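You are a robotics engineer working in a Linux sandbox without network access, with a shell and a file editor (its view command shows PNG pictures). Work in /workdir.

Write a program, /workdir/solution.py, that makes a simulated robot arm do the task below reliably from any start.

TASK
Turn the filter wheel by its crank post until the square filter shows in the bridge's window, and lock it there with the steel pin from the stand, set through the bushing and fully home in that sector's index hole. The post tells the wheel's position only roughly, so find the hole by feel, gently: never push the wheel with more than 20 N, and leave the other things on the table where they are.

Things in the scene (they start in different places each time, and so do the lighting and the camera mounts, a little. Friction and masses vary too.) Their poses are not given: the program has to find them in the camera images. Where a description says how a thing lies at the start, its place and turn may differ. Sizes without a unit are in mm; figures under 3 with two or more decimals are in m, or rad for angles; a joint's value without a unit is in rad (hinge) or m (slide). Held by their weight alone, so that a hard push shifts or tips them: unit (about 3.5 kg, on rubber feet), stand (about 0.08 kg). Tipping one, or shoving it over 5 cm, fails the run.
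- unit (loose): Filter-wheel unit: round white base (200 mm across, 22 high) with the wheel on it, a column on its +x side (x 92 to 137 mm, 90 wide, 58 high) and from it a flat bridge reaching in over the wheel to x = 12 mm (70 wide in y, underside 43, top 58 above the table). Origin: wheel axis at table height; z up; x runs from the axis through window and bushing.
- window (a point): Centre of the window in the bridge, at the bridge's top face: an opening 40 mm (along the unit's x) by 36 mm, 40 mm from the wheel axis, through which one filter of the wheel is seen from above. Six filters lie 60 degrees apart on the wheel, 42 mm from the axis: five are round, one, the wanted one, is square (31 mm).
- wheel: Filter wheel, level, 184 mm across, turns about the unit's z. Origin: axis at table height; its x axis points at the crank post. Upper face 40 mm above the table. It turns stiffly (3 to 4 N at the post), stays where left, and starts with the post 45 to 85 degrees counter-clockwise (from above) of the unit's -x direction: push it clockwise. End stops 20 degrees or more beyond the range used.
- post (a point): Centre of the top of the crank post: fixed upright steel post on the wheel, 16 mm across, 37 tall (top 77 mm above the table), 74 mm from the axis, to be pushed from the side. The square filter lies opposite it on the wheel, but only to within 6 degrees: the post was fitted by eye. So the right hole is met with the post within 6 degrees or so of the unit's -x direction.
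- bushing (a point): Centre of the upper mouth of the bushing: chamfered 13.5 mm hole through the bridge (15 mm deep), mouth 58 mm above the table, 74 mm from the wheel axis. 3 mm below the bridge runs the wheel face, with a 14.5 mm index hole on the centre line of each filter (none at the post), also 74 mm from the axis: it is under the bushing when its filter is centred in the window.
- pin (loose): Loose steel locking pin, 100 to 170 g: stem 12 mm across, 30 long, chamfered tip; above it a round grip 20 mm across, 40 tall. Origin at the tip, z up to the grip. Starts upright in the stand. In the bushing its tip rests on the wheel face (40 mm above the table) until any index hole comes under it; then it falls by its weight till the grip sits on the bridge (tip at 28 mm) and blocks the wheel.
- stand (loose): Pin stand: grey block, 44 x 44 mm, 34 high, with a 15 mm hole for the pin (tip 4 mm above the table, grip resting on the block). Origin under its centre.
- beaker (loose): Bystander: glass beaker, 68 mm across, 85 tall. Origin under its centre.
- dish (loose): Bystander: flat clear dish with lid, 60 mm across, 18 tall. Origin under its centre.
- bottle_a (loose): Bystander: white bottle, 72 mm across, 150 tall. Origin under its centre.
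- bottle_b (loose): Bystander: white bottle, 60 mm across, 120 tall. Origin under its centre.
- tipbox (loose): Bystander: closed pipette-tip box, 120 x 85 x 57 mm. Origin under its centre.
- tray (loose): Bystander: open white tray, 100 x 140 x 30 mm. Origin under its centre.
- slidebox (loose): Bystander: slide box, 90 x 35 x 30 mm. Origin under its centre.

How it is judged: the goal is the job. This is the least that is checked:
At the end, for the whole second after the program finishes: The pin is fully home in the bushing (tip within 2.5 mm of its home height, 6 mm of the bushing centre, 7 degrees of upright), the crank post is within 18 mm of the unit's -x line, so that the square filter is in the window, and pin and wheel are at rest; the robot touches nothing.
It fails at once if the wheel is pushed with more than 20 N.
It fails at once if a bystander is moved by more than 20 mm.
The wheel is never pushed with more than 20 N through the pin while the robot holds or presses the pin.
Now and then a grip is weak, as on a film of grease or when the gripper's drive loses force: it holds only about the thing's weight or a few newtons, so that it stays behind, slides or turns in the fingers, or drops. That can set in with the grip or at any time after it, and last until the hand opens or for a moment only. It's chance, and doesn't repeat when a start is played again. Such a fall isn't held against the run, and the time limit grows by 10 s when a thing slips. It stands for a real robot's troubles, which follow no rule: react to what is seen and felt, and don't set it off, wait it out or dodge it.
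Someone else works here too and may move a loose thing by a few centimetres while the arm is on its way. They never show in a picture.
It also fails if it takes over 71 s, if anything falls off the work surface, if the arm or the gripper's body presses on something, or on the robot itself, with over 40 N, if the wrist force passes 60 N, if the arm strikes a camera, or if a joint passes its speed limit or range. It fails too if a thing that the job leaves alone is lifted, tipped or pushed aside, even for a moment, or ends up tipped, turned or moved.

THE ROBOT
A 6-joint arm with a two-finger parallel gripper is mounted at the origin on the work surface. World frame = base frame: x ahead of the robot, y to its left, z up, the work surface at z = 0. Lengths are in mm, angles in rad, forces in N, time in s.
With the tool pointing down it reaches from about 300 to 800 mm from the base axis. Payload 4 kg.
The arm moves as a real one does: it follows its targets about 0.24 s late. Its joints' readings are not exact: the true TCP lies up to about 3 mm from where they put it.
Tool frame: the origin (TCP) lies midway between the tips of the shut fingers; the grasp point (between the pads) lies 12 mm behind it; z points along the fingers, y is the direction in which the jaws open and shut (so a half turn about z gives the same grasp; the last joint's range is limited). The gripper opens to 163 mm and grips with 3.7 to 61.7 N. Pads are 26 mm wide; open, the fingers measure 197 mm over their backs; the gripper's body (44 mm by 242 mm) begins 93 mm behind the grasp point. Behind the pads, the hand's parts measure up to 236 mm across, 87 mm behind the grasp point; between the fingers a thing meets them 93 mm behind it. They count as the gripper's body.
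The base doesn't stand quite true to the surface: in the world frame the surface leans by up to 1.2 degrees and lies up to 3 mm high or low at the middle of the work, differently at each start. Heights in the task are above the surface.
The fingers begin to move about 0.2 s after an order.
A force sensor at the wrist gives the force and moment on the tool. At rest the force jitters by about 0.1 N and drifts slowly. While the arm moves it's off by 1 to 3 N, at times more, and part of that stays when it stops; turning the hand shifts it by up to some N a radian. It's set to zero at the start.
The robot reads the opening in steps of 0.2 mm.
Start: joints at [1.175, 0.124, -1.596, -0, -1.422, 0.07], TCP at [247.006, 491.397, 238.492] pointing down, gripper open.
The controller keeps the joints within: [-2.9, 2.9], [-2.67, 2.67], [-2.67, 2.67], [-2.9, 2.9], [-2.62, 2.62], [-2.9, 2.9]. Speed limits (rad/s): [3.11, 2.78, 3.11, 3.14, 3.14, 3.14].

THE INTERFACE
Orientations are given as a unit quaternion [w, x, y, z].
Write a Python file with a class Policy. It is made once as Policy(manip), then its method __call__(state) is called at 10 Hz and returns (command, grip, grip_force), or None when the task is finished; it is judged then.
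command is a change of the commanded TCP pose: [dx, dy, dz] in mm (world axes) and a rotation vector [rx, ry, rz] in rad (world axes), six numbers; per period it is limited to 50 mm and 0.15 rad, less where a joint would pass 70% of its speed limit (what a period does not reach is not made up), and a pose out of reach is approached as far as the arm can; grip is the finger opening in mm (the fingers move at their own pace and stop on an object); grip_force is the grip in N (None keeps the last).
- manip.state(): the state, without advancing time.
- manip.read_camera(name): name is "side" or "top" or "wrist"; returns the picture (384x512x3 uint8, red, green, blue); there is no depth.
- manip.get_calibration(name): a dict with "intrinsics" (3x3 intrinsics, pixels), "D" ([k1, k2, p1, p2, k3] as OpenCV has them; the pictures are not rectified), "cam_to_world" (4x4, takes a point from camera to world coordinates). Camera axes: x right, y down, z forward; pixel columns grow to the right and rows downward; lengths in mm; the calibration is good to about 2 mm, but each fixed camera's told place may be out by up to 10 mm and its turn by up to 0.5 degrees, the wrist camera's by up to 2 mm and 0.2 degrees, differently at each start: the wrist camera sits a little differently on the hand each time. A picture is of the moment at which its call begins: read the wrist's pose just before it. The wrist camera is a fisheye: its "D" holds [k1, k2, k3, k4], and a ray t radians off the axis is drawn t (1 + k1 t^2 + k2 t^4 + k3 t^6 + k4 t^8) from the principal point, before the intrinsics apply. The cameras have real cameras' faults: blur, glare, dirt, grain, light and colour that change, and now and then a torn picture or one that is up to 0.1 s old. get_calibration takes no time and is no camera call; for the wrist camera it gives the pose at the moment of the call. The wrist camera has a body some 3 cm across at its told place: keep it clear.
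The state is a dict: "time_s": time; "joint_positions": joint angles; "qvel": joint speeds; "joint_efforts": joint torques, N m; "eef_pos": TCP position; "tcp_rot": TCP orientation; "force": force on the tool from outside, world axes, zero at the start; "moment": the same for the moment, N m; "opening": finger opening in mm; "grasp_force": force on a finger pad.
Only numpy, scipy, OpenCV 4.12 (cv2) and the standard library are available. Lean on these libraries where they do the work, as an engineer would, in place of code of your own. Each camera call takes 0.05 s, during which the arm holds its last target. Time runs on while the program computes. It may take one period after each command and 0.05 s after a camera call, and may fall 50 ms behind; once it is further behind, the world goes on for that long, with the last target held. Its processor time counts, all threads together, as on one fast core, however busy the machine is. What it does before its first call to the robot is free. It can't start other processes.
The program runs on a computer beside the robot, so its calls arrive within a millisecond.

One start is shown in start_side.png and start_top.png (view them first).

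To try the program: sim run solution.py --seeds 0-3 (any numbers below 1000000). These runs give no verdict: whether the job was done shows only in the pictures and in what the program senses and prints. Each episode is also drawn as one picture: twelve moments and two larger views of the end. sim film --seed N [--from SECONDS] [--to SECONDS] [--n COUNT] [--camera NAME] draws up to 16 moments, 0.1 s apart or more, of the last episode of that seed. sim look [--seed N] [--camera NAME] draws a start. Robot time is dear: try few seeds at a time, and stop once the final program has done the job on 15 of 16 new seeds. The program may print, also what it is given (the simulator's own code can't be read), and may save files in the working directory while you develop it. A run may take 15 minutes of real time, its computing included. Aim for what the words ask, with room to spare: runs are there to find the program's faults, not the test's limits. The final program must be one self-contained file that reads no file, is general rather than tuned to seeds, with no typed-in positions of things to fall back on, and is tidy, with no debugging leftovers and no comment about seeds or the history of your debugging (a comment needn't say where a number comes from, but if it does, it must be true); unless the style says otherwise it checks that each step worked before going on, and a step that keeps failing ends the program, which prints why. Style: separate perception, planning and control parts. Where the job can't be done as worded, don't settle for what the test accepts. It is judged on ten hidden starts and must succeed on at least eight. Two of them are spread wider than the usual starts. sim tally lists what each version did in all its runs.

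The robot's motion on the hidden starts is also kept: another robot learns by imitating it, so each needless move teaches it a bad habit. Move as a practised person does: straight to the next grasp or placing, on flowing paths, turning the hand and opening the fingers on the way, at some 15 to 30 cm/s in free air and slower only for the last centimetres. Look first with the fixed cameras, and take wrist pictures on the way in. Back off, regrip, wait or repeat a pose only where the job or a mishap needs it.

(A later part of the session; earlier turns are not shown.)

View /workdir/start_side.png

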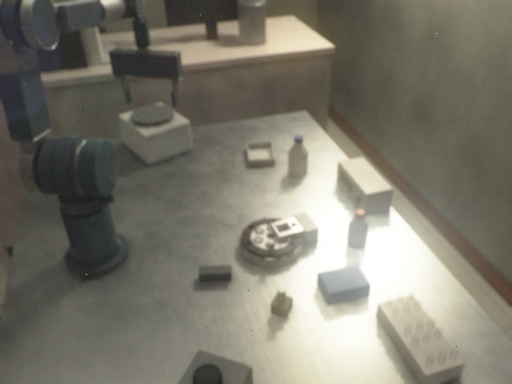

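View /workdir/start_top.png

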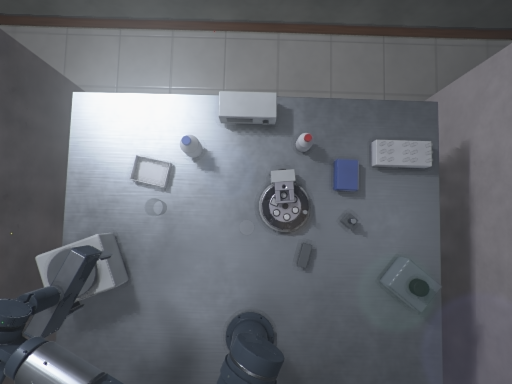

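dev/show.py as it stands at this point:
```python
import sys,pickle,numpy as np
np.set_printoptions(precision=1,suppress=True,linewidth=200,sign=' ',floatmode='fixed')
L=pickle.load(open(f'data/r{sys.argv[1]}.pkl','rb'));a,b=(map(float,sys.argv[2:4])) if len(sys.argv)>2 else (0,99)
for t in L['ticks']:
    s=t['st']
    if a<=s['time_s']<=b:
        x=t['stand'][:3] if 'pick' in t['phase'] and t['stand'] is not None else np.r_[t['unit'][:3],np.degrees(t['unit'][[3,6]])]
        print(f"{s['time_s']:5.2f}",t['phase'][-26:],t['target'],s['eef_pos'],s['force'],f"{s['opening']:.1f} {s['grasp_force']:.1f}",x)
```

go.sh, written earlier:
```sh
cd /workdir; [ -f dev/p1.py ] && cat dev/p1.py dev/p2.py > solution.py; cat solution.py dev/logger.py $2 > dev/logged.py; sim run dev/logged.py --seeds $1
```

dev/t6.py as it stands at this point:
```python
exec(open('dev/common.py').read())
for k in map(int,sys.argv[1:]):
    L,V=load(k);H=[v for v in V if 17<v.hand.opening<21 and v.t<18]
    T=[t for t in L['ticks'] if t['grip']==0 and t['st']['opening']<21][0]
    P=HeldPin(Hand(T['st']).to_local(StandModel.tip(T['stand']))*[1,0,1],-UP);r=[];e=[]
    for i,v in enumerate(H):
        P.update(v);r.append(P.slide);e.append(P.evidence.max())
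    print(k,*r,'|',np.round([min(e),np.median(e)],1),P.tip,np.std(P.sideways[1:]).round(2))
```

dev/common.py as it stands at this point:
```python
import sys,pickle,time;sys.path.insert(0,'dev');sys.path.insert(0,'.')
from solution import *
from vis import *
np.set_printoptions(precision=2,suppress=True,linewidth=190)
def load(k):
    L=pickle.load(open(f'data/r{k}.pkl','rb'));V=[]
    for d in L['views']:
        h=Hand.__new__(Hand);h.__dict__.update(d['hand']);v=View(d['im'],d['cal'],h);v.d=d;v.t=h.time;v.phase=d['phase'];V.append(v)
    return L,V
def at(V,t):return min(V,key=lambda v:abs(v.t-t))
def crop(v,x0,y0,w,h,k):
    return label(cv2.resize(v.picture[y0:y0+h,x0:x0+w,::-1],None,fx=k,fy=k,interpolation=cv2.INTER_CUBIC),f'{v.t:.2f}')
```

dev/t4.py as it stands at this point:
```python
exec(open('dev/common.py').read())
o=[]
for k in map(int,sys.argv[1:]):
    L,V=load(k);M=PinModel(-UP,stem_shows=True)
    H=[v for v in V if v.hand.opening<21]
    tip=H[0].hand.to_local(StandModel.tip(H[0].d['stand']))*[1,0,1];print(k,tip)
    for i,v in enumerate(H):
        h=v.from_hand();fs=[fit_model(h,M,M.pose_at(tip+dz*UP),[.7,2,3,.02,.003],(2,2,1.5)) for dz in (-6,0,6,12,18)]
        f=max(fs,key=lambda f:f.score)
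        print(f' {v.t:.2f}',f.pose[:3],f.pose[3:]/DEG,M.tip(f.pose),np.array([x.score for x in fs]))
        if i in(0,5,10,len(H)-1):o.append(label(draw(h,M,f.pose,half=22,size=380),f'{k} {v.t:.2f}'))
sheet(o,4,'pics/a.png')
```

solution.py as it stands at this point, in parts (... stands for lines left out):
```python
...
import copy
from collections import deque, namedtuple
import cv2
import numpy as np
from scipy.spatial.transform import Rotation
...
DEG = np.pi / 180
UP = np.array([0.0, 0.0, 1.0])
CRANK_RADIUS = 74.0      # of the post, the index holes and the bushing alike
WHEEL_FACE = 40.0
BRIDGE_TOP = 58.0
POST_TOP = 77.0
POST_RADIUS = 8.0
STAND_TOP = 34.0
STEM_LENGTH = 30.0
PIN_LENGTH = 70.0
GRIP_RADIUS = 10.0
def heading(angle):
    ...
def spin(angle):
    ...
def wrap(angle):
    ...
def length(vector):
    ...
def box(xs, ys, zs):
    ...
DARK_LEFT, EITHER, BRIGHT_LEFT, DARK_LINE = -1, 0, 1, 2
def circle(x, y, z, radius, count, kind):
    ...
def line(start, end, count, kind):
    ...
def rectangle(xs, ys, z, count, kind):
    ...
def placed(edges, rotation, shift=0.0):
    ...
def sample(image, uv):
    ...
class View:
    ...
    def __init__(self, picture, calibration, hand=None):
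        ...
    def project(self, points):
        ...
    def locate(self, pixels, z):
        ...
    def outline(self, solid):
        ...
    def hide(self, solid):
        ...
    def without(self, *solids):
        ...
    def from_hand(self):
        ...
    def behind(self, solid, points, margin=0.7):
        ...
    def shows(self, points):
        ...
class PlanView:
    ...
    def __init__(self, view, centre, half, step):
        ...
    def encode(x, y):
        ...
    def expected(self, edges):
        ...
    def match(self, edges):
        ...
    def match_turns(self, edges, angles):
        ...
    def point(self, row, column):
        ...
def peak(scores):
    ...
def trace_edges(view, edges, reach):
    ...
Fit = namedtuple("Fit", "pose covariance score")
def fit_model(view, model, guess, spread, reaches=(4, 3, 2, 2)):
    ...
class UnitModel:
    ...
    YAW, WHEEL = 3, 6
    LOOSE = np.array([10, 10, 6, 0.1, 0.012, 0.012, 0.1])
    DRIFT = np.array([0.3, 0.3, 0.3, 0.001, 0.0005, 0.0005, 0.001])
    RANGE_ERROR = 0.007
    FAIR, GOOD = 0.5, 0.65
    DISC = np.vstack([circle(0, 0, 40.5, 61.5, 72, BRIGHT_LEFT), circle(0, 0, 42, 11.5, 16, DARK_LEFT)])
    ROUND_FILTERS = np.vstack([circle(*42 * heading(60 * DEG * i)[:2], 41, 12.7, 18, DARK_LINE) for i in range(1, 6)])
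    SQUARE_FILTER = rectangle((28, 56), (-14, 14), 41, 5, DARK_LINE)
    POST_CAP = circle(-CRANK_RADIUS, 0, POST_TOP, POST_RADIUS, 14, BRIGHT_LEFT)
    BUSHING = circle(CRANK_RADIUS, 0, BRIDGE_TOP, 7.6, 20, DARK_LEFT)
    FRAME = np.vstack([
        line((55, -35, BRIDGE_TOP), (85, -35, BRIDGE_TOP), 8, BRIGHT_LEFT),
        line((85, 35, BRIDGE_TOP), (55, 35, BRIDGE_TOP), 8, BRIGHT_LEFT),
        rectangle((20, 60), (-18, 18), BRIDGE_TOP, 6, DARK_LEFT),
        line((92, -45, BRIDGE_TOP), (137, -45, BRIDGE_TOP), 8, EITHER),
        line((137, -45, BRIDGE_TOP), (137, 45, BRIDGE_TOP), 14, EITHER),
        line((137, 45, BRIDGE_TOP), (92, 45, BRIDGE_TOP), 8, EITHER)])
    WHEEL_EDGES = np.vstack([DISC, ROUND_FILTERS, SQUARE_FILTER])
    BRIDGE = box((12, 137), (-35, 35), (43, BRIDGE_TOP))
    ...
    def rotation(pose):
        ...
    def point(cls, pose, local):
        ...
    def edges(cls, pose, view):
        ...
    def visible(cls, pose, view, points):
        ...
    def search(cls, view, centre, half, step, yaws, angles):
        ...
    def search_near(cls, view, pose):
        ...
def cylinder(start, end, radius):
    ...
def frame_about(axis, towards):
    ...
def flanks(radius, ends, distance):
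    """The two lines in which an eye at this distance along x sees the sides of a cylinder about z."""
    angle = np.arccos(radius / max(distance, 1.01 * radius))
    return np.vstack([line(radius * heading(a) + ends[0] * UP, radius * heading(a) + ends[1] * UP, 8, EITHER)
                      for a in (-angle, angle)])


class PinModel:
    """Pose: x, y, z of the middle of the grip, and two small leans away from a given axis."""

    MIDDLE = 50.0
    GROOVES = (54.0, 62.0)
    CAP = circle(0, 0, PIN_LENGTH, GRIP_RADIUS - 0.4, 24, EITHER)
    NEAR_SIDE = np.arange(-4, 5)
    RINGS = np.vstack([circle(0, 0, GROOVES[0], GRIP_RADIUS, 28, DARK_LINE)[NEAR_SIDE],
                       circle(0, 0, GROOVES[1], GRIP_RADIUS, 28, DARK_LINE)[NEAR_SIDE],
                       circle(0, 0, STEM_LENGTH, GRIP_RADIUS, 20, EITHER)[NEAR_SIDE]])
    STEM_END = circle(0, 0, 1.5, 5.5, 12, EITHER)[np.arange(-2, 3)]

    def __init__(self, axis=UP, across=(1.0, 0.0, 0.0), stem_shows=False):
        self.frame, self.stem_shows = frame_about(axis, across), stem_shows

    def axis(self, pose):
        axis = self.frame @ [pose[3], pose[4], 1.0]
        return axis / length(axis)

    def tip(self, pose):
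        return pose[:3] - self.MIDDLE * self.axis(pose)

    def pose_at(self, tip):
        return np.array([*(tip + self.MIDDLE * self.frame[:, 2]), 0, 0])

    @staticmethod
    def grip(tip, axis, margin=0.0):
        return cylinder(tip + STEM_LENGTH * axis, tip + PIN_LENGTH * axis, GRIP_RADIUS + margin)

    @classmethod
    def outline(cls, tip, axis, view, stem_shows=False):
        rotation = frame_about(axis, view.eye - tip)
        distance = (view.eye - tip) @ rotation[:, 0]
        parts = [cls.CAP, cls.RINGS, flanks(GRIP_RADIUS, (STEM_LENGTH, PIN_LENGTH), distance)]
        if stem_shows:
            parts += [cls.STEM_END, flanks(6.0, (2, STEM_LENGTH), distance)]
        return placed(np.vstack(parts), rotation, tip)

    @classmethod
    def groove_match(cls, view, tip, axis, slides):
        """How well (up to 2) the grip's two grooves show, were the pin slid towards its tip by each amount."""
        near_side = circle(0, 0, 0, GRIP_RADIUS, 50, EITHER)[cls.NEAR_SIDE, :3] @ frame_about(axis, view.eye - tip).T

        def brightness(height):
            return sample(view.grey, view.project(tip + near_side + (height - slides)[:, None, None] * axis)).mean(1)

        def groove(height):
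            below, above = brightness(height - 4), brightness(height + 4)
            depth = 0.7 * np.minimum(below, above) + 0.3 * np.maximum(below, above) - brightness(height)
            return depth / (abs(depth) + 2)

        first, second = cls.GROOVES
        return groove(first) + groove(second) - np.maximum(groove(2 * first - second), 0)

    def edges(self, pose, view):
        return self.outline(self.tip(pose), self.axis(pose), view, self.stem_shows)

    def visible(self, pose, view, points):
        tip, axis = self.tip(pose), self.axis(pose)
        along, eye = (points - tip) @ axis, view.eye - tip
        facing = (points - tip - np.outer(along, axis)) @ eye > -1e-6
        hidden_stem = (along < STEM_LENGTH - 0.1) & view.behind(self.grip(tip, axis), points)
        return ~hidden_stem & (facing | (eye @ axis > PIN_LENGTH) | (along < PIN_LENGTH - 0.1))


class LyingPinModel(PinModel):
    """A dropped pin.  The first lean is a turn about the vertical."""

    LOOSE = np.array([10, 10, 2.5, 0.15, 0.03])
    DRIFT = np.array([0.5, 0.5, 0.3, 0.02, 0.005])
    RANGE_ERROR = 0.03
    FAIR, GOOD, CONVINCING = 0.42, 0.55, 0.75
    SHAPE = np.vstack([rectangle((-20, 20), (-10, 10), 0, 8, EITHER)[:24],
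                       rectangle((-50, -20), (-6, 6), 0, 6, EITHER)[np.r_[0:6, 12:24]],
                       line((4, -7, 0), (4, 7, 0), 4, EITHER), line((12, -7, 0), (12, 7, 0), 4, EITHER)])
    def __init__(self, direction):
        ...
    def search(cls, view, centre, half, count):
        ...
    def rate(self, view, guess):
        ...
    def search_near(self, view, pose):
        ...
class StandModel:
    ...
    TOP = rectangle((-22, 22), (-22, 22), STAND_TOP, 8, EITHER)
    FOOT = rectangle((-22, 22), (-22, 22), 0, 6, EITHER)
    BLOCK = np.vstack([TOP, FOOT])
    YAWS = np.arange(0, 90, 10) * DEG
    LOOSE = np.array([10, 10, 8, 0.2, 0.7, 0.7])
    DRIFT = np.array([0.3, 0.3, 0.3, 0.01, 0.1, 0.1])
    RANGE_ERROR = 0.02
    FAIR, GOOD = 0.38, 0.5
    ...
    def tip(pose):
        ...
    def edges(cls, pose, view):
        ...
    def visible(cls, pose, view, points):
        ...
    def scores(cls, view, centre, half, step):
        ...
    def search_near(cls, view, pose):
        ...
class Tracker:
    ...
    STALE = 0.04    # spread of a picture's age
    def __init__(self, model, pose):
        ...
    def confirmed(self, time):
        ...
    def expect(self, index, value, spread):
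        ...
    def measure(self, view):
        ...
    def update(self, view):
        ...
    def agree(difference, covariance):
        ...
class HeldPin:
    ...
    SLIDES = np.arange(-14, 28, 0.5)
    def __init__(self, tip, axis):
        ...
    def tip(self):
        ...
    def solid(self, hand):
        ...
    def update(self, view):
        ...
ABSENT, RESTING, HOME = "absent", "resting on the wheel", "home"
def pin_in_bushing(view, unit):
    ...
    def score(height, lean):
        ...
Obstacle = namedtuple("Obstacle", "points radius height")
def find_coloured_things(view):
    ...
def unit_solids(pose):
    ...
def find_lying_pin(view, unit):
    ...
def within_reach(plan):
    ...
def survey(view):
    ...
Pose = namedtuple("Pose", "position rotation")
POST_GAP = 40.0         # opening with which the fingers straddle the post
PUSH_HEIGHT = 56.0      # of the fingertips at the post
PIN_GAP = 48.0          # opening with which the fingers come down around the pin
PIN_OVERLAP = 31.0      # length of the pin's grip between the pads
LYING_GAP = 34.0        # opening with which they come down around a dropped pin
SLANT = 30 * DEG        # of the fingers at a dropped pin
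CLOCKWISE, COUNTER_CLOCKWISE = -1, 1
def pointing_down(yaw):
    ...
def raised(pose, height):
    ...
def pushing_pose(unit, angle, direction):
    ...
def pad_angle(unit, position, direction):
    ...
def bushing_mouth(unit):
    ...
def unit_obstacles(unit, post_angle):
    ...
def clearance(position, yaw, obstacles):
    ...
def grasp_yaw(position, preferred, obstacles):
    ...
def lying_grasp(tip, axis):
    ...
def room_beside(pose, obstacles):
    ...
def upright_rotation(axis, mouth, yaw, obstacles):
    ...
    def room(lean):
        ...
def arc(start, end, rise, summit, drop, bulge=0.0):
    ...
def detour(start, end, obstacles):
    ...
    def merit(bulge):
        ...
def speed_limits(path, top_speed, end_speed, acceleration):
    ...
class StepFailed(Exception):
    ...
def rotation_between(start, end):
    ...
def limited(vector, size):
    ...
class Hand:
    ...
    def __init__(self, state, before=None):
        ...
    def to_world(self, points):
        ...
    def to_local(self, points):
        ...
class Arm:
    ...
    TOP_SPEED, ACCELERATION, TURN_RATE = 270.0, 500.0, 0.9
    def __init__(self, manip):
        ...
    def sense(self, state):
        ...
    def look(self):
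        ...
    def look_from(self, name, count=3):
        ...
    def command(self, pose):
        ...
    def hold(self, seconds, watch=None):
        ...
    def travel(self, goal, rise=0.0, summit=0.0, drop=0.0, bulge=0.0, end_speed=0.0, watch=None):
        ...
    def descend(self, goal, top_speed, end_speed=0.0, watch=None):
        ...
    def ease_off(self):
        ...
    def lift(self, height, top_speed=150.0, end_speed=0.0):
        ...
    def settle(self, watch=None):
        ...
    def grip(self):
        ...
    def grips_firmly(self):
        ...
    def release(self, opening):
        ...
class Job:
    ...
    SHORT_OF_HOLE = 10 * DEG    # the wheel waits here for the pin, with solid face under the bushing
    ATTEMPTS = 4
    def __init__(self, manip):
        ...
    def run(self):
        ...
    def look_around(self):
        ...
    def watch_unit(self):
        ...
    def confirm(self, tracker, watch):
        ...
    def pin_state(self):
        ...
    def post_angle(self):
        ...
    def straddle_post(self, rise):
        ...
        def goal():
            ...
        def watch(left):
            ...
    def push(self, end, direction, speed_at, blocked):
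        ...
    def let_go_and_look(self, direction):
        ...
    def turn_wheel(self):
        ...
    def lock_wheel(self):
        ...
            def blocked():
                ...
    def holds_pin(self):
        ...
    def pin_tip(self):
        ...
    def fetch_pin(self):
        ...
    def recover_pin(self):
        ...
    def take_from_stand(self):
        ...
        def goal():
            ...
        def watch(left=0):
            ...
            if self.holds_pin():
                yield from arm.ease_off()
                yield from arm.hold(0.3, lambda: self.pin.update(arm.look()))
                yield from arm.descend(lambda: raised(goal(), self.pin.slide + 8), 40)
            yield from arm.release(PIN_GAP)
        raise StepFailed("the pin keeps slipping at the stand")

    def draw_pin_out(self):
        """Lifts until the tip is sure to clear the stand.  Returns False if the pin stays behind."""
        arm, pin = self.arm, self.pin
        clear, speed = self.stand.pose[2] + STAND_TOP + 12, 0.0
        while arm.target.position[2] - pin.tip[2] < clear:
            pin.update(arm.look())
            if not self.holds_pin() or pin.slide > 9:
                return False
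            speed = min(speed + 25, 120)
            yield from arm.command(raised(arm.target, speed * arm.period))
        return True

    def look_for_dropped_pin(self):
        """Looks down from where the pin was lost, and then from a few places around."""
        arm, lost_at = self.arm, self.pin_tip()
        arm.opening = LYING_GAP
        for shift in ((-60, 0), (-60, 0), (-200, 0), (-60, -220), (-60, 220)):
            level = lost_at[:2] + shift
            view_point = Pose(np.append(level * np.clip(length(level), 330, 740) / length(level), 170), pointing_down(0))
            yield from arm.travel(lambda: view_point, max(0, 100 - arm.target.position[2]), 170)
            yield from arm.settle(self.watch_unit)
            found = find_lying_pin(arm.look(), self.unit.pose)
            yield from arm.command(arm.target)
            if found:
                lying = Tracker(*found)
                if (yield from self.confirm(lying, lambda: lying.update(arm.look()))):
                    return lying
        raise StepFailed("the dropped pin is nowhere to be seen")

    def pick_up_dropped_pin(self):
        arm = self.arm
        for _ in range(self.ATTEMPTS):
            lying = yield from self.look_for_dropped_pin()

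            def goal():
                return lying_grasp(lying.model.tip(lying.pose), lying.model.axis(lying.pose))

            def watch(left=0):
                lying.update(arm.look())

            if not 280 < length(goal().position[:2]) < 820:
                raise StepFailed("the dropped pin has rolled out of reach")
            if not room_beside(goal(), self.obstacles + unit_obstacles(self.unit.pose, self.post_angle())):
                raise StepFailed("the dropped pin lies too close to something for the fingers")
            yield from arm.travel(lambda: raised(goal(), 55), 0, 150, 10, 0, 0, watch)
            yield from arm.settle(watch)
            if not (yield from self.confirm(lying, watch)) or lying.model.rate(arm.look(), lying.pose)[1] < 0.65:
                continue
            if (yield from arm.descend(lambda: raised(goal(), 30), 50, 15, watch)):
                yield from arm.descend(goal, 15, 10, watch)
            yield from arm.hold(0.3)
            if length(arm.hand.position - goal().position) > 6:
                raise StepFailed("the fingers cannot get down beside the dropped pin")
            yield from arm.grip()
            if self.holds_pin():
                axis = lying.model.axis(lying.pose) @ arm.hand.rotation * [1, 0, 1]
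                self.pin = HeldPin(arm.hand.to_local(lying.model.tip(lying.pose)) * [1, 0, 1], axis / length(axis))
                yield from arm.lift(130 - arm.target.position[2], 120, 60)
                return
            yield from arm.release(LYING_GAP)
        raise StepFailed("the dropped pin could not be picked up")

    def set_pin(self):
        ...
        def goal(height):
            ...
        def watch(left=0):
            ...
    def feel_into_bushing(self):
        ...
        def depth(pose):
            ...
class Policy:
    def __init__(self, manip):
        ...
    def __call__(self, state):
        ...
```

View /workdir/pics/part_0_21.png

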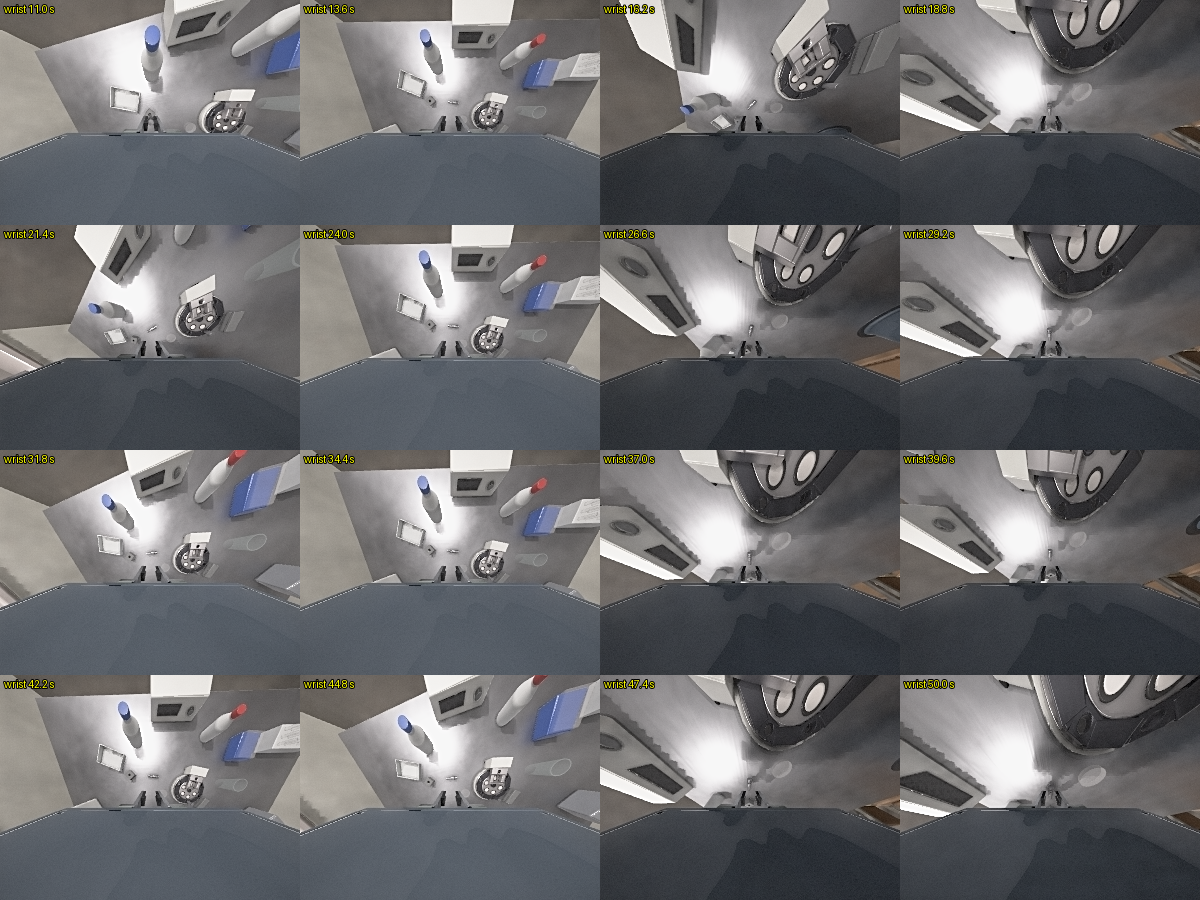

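```bash
cd /workdir; rm data/r2[567].pkl; python3 - <<'E'
exec(open('dev/ed.py').read())
between("    def draw_pin_out","    def look_for_dropped",'''    def draw_pin_out(self):
        """Lifts until the pin is seen to come along and is sure to clear the stand."""
        arm, pin, top = self.arm, self.pin, self.stand.pose[2] + STAND_TOP
        speed, was_firm = 0.0, True
        while arm.target.position[2] - pin.tip[2] < top + 12 or self.pin_tip()[2] < top - 12:
            pin.update(arm.look())
            if not self.holds_pin() or pin.slide > 9 or not (was_firm or arm.grips_firmly()):
                return False
            speed, was_firm = min(speed + 30, 110), arm.grips_firmly()
            yield from arm.command(raised(arm.target, speed * arm.period))
        return True

''')
save()
s=open('dev/logger.py').read()
s=s.replace("                k=0\n","                k=0\n                for d in s.L['views']:d['im']=cv2.imencode('.jpg',d['im'],[1,97])[1]\n")
open('dev/logger.py','w').write(s)
s=open('dev/common.py').read()
s=s.replace("        h=Hand.__new__","        d['im']=d['im'] if d['im'].ndim==3 else cv2.imdecode(d['im'],1)\n        h=Hand.__new__")
open('dev/common.py','w').write(s)
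E
sed 's/COND/True/; s/s.n=2/s.n=6/; s/r\[0\],26/r[0],max(r[1],20.8)/' dev/fault.py > dev/fE.py
sh dev/go.sh 24 dev/fE.py; sed -i 's/or lying.model.rate(arm.look(), lying.pose)\[1\] < 0.65:/or lying.model.rate(arm.look(), lying.pose)[1] < 0.5:/; s/FAIR, GOOD, CONVINCING = 0.42, 0.55/FAIR, GOOD, CONVINCING = 0.3, 0.45/' solution.py;  sh dev/go.sh 21 dev/fC.py; sh dev/go.sh 25-27 dev/fD.py; sim tally | tail -8
```

```text
seed 24: ran (23.52 s, 0.23 s of it while the program computed)
  peaks (forces smoothed over 0.04 s; joint_speed as a share of its limit): {'wrist_N': 7.16, 'joint_speed': 0.34}; upsets: ['unit was moved 35 mm at 2.1 s']
  printed:
    FAULT 8.975 [454. 254.   4.] 0.723313209705191 273.44967325492047
    The grip on the pin is weak; gripping again.
    depth 10.24595260194964 [-0.46589388 -1.13054459 41.24117337] 0.5 [-2.06125229 -2.55817926  0.59264891]
    lock True home -1.8569902094709967 -2.296565607518978 [3.3 3.3 3.8 5.3] 21
    The square filter is in the window and the pin is home.
    log 25
seed 24 drawn, picture: /workdir/pics/film_31_24.png
1 run
seed 21: ran (39.86 s, 0.86 s of it while the program computed)
  peaks (forces smoothed over 0.04 s; joint_speed as a share of its limit): {'wrist_N': 23.24, 'joint_speed': 0.45}
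  printed:
    FAULT 11.0833 [552. 253.  78.] 15.649192436329745 366.7916222190179
    The pin has slipped from the fingers.
    Giving up: the pin does not enter the bushing.
    log 26
seed 21 drawn, picture: /workdir/pics/film_32_21.png
1 run
seed 25: ran (19.97 s, 0.97 s of it while the program computed)
  peaks (forces smoothed over 0.04 s; joint_speed as a share of its limit): {'wrist_N': 5.2, 'joint_speed': 0.32}
  printed:
    FAULT 12.1417 [657. -19. 100.] 340.8244465709076 95.53461782678382
    The pin has slipped from the fingers.
    Giving up: the dropped pin lies too close to something for the fingers.
    log 27
seed 26: ran (30.76 s, 3.51 s of it while the program computed)
  peaks (forces smoothed over 0.04 s; joint_speed as a share of its limit): {'wrist_N': 6.5, 'joint_speed': 0.34}
  printed:
    FAULT 11.55 [603. -36. 101.] 261.4292660993849 102.71289117183034
    The pin has slipped from the fingers.
    Giving up: the dropped pin is nowhere to be seen.
    log 28
seed 27: ran (32.52 s, 3.42 s of it while the program computed)
  peaks (forces smoothed over 0.04 s; joint_speed as a share of its limit): {'wrist_N': 8.05, 'joint_speed': 0.34}; upsets: ['unit was moved 32 mm at 2.1 s']
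  printed:
    FAULT 13.3667 [614.   6.  98.] 461.2794855722353 75.10708931640008
    The pin has slipped from the fingers.
    Giving up: the dropped pin is nowhere to be seen.
    log 29
seed 25 drawn, picture: /workdir/pics/film_35_25.png
seed 26 drawn, picture: /workdir/pics/film_35_26.png
seed 27 drawn, picture: /workdir/pics/film_35_27.png
3 run
version 7, dev/logged.py: 8 runs, on seeds 11-18; peak wrist force 8 N, highest fall 4 mm, largest shift of a thing to be left alone 2 mm
version 8, dev/logged.py: 1 runs, on seeds 19; peak wrist force 8 N, highest fall 20 mm, largest shift of a thing to be left alone 5 mm
version 9, dev/logged.py: 1 runs, on seeds 20; peak wrist force 8 N, highest fall 12 mm, largest shift of a thing to be left alone 0 mm
version 10, dev/logged.py: 3 runs, on seeds 21-23; peak wrist force 15 N, highest fall 67 mm, largest shift of a thing to be left alone 4 mm
version 11, dev/logged.py: 1 runs, on seeds 24; peak wrist force 7 N, highest fall 3 mm, largest shift of a thing to be left alone 1 mm
version 12, dev/logged.py: 1 runs, on seeds 21; peak wrist force 23 N, highest fall 59 mm, largest shift of a thing to be left alone 2 mm
version 13, dev/logged.py: 3 runs, on seeds 25-27; peak wrist force 8 N, highest fall 68 mm, largest shift of a thing to be left alone 2 mm
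The program as it stands hasn't run.
```

```bash
cd /workdir; sim tally | head -8; python3 dev/show.py 26 17 33 | awk 'NR%2'; python3 -c "
exec(open('dev/common.py').read())
o=[]
L,V=load(26)
for t in (19,21,23,26,28,30):o.append(crop(at(V,t),176,140,160,120,2))
for k in (27,28,29):
    L,V=load(k);H=[v for v in V if 'recover' in v.phase or 'pick_up' in v.phase]
    for i in (0,4,7,15,24,-1):o.append(crop(H[min(i,len(H)-1)],96,20,320,240,1))
sheet(o,6,'pics/a.png')
"
```

View /workdir/pics/a.png

```text
versions 1-1: 1 runs
version 2, dev/fly.py: 1 runs, on seeds 0; peak wrist force 1 N, highest fall 0 mm, largest shift of a thing to be left alone 0 mm
version 3, dev/logged.py: 1 runs, on seeds 0; peak wrist force 10 N, highest fall 9 mm, largest shift of a thing to be left alone 3 mm
version 4, dev/logged.py: 4 runs, on seeds 1-4; peak wrist force 13 N, highest fall 4 mm, largest shift of a thing to be left alone 3 mm
version 5, dev/logged.py: 4 runs, on seeds 5-8; peak wrist force 8 N, highest fall 91 mm, largest shift of a thing to be left alone 3 mm
version 6, dev/logged.py: 6 runs, on seeds 5-10; peak wrist force 21 N, highest fall 5 mm, largest shift of a thing to be left alone 2 mm
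version 7, dev/logged.py: 8 runs, on seeds 11-18; peak wrist force 8 N, highest fall 4 mm, largest shift of a thing to be left alone 2 mm
version 8, dev/logged.py: 1 runs, on seeds 19; peak wrist force 8 N, highest fall 20 mm, largest shift of a thing to be left alone 5 mm
17.06 pick_up_dropped_pin/travel [ 530.4  118.7   65.9] [ 531.6  120.2   85.8] [-0.8 -0.1  0.4] 34.0 0.0 [549.8 268.6  -2.5]
17.36 up_dropped_pin/settle/hold [ 530.2  119.0   65.8] [ 530.5  119.1   70.2] [-0.9 -0.2 -0.7] 34.0 0.0 [549.8 268.6  -2.5]
17.66 up_dropped_pin/settle/hold [ 530.2  119.0   65.8] [ 530.4  119.4   66.5] [-0.7 -0.2 -0.1] 34.0 0.0 [549.8 268.6  -2.5]
17.96 up_dropped_pin/settle/hold [ 530.2  119.0   65.8] [ 530.2  119.3   65.9] [-0.9 -0.3 -0.3] 34.0 0.0 [549.8 268.6  -2.5]
18.26 ick_up_dropped_pin/descend [ 530.6  118.7   55.8] [ 530.2  119.3   65.8] [-0.7 -0.2  0.0] 34.0 0.0 [549.8 268.6  -2.5]
18.61 ick_up_dropped_pin/descend [ 530.6  119.0   41.5] [ 530.0  119.1   60.7] [-1.4 -0.0  0.5] 34.0 0.0 [549.8 268.6  -2.5]
18.91 ick_up_dropped_pin/descend [ 533.8  118.6   38.8] [ 529.6  118.9   45.6] [-0.5 -0.4 -0.2] 34.0 0.0 [549.8 268.6  -2.5]
19.21 ick_up_dropped_pin/descend [ 534.0  119.0   34.3] [ 533.7  119.0   40.1] [-0.2 -0.2 -0.1] 34.0 0.0 [549.8 268.6  -2.5]
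19.51 ick_up_dropped_pin/descend [ 534.1  119.1   29.8] [ 534.1  118.3   36.0] [-0.6 -0.1 -0.1] 34.0 0.0 [549.8 268.6  -2.5]
19.81 ick_up_dropped_pin/descend [ 534.6  118.9   25.3] [ 533.9  118.2   31.5] [-0.4 -0.6  0.4] 34.0 0.0 [549.8 268.6  -2.5]
20.11 ick_up_dropped_pin/descend [ 534.5  119.1   20.8] [ 535.1  118.0   27.6] [-0.7 -0.1 -0.4] 34.0 0.0 [549.8 268.6  -2.5]
20.41 ick_up_dropped_pin/descend [ 534.3  119.2   16.3] [ 535.0  118.5   23.1] [-0.7 -0.2 -0.0] 34.0 0.0 [549.8 268.6  -2.5]
20.71 ick_up_dropped_pin/descend [ 534.1  119.1   11.8] [ 533.2  119.1   16.9] [-0.7 -0.5 -0.1] 34.0 0.0 [549.8 268.6  -2.5]
21.01 n/pick_up_dropped_pin/hold [ 534.7  119.2   10.9] [ 533.8  119.3   13.3] [-0.5 -0.1 -0.1] 34.0 0.0 [549.8 268.6  -2.5]
21.21 n/pick_up_dropped_pin/hold [ 534.7  119.2   10.9] [ 535.6  119.4   11.5] [-0.5 -0.5  0.0] 34.0 0.0 [549.8 268.6  -2.5]
21.41 k_up_dropped_pin/grip/hold [ 534.7  119.2   10.9] [ 534.1  119.6    9.9] [-1.1 -0.5 -0.1] 34.0 0.0 [549.8 268.6  -2.5]
21.61 k_up_dropped_pin/grip/hold [ 534.7  119.2   10.9] [ 534.8  119.6   10.8] [-1.0 -0.4  0.9] 21.9 0.2 [549.8 268.6  -2.5]
21.81 n/pick_up_dropped_pin/lift [ 534.7  119.2   25.9] [ 534.7  119.6   10.8] [-1.1 -0.4 -1.5] 19.1 34.3 [549.8 268.6  -2.5]
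22.01 n/pick_up_dropped_pin/lift [ 534.7  119.2   49.9] [ 534.9  120.3   16.7] [-0.7  0.3 -2.7] 19.1 34.2 [549.8 268.6  -2.5]
22.21 n/pick_up_dropped_pin/lift [ 534.7  119.2   73.9] [ 533.8  119.7   35.2] [-1.2 -0.5 -1.9] 19.1 34.2 [549.8 268.6  -2.5]
22.41 n/pick_up_dropped_pin/lift [ 534.7  119.2   97.9] [ 533.9  119.1   58.3] [-0.9  0.1 -1.7] 19.1 34.2 [549.8 268.6  -2.5]
22.61 n/pick_up_dropped_pin/lift [ 534.7  119.2  121.6] [ 535.0  118.7   82.5] [-0.6 -0.2 -1.4] 19.1 34.2 [549.8 268.6  -2.5]
22.81 set_pin/travel [ 534.7  118.6  136.8] [ 535.1  118.6  106.2] [-0.9 -1.0 -1.5] 19.1 34.2 [449.7 -99.3   2.7 -11.4   9.7]
23.01 set_pin/travel [ 534.5  113.6  149.5] [ 535.4  118.7  126.2] [-0.9 -0.7 -1.5] 19.1 34.2 [449.7 -99.3   2.7 -11.4   9.7]
23.21 set_pin/travel [ 534.0  104.3  159.4] [ 536.7  116.4  142.3] [-0.5 -0.1 -1.8] 19.1 34.2 [449.7 -99.3   2.7 -11.4   9.7]
23.41 set_pin/travel [ 533.4   92.5  166.4] [ 534.7  112.1  154.3] [-0.4  0.0 -2.0] 19.1 34.2 [449.7 -99.3   2.7 -11.4   9.7]
23.61 set_pin/travel [ 532.7   79.8  171.3] [ 533.5  102.9  163.2] [-0.9  0.4 -1.7] 19.1 34.2 [449.7 -99.3   2.7 -11.4   9.7]
23.86 set_pin/travel [ 531.5   59.9  175.9] [ 532.6   88.4  170.9] [-0.5  0.7 -1.8] 19.1 34.2 [449.6 -98.9   2.9 -11.4   9.7]
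24.16 set_pin/travel [ 530.2   39.9  178.5] [ 531.4   68.7  175.7] [-0.8  0.0 -1.0] 19.1 34.2 [449.6 -98.7   3.0 -11.3   9.6]
24.46 set_pin/travel [ 529.0   19.5  179.7] [ 530.0   48.9  179.0] [ 0.1 -0.7 -1.9] 19.1 34.2 [449.8 -98.7   2.9 -11.4   9.6]
24.76 set_pin/travel [528.0  -0.9 180.0] [ 528.7   28.9  180.7] [-0.6 -1.0 -2.3] 19.1 34.3 [450.0 -98.6   2.8 -11.4   9.6]
25.06 set_pin/travel [526.9 -21.2 179.5] [ 527.5    8.7  181.1] [ 0.6 -0.4 -1.5] 19.1 34.3 [450.1 -98.3   2.7 -11.4   9.6]
25.36 set_pin/travel [525.8 -41.4 178.1] [527.8 -12.6 182.7] [ 0.5  0.2 -1.8] 19.1 34.3 [450.1 -98.1   2.6 -11.3   9.6]
25.66 set_pin/travel [524.9 -61.3 175.4] [524.0 -31.5 178.0] [ 0.4 -0.6 -1.6] 19.1 34.3 [450.6 -97.8   2.5 -11.3   9.6]
25.96 set_pin/travel [524.1 -80.9 170.6] [523.5 -51.6 176.0] [ 0.7  1.4 -0.9] 19.1 34.3 [450.5 -97.8   2.4 -11.3   9.6]
26.26 set_pin/travel [523.0 -99.3 161.8] [522.9 -71.3 172.0] [ 0.0 -0.4 -0.4] 19.1 34.3 [450.5 -97.8   2.3 -11.3   9.6]
26.56 set_pin/travel [ 522.5 -111.0  145.6] [522.2 -90.3 164.9] [ 0.9  0.5 -0.7] 19.1 34.3 [450.6 -97.9   2.4 -11.3   9.6]
26.86 set_pin/travel [ 522.5 -111.6  135.1] [ 521.6 -104.8  151.5] [ 0.1  0.7 -0.5] 19.1 34.3 [450.6 -97.9   2.4 -11.3   9.6]
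27.16 set_pin/settle/hold [ 522.5 -111.6  135.1] [ 521.7 -109.2  137.1] [ 0.5  0.3 -0.7] 19.1 34.3 [450.7 -97.7   2.7 -11.3   9.6]
27.46 set_pin/settle/hold [ 522.5 -111.6  135.1] [ 522.4 -111.3  135.8] [ 0.2  0.2 -0.7] 19.1 34.3 [450.9 -97.4   3.1 -11.3   9.6]
27.76 set_pin/settle/hold [ 522.5 -111.6  135.1] [ 522.4 -111.5  135.2] [ 0.0  0.3 -0.6] 19.1 34.3 [451.1 -97.5   3.4 -11.2   9.7]
28.06 set_pin/descend [ 523.1 -111.1  123.1] [ 522.5 -111.6  135.0] [ 0.0  0.3 -0.7] 19.1 34.3 [451.2 -97.6   3.6 -11.2   9.7]
28.36 set_pin/descend [ 523.0 -110.9  111.1] [ 522.6 -111.3  127.0] [ 0.3  0.3 -0.2] 19.1 34.3 [451.1 -97.4   3.5 -11.2   9.7]
28.66 set_pin/descend [ 522.7 -110.6  103.9] [ 522.8 -111.4  115.2] [-0.1  0.4 -0.5] 19.1 34.3 [450.8 -97.0   3.2 -11.3   9.6]
28.96 set_pin/feel_into_bushing [ 522.7 -110.6   99.8] [ 522.8 -111.2  105.7] [ 0.2  0.5 -0.9] 19.1 34.3 [450.8 -97.0   3.2 -11.3   9.6]
29.26 feel_into_bushing/ease_off [ 523.0 -111.0  102.8] [ 523.0 -111.0  101.8] [ 0.3 -0.2  5.0] 19.1 34.4 [450.8 -97.0   3.2 -11.3   9.6]
29.46 set_pin/lift [ 523.0 -111.0  113.8] [ 523.4 -110.9  101.3] [-0.5 -0.1  8.3] 19.1 34.5 [450.8 -97.0   3.2 -11.3   9.6]
29.66 set_pin/hold [ 523.0 -111.0  116.9] [ 524.1 -111.7  105.5] [ 0.9  0.2 -1.2] 19.1 34.3 [450.7 -97.0   3.3 -11.3   9.6]
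29.96 set_pin/descend [ 520.6 -114.0  110.9] [ 523.9 -111.7  116.5] [ 0.3  0.5 -0.5] 19.1 34.3 [450.7 -96.9   3.1 -11.3   9.6]
30.26 set_pin/descend [ 520.6 -113.9  103.6] [ 522.9 -111.3  115.5] [ 0.3  0.5 -0.5] 19.1 34.3 [450.7 -96.8   3.0 -11.3   9.6]
30.56 set_pin/feel_into_bushing [ 520.6 -113.9   99.5] [ 520.1 -112.4  105.0] [ 0.4 -0.1 -0.6] 19.1 34.3 [450.7 -96.8   3.0 -11.3   9.6]
30.86 feel_into_bushing/ease_off [ 520.2 -113.2  102.9] [ 520.2 -113.2  101.9] [  0.1   0.2  16.6] 19.1 34.5 [450.7 -96.8   3.0 -11.3   9.6]
31.06 set_pin/lift [ 520.2 -113.2  113.9] [ 520.6 -113.1  101.6] [-1.1  0.7 20.2] 19.1 34.7 [450.7 -96.8   3.0 -11.3   9.6]
31.26 set_pin/hold [ 520.2 -113.2  116.6] [ 521.2 -114.5  105.6] [-0.1  0.2 -1.3] 19.1 34.3 [450.7 -96.9   3.0 -11.4   9.6]
31.56 set_pin/descend [ 524.7 -107.3  116.6] [ 520.7 -114.1  115.8] [ 0.1  0.3 -0.6] 19.1 34.3 [450.6 -96.9   3.1 -11.4   9.6]
31.86 set_pin/descend [ 524.7 -107.4  104.6] [ 520.6 -111.3  115.9] [ 0.1  0.2  0.3] 19.1 34.3 [450.6 -96.9   3.2 -11.5   9.6]
32.16 set_pin/feel_into_bushing [ 524.7 -107.4  101.6] [ 524.2 -108.0  109.4] [ 0.2  0.5 -0.6] 19.1 34.3 [450.6 -96.9   3.1 -11.5   9.6]
32.46 set_pin/feel_into_bushing [ 524.7 -107.4   97.5] [ 524.3 -107.2  102.9] [ 0.0  0.1 -0.4] 19.1 34.3 [450.6 -96.9   3.1 -11.5   9.6]
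32.71 set_pin/lift [ 524.8 -106.8  107.9] [ 525.2 -106.4  101.6] [-1.9 -0.8 21.4] 19.1 34.8 [450.6 -96.9   3.1 -11.5   9.6]
32.91 set_pin/lift [ 524.8 -106.8  116.2] [ 525.6 -106.4  102.5] [ 0.2  0.5 -0.8] 19.1 34.3 [450.6 -96.9   3.1 -11.5   9.6]
```

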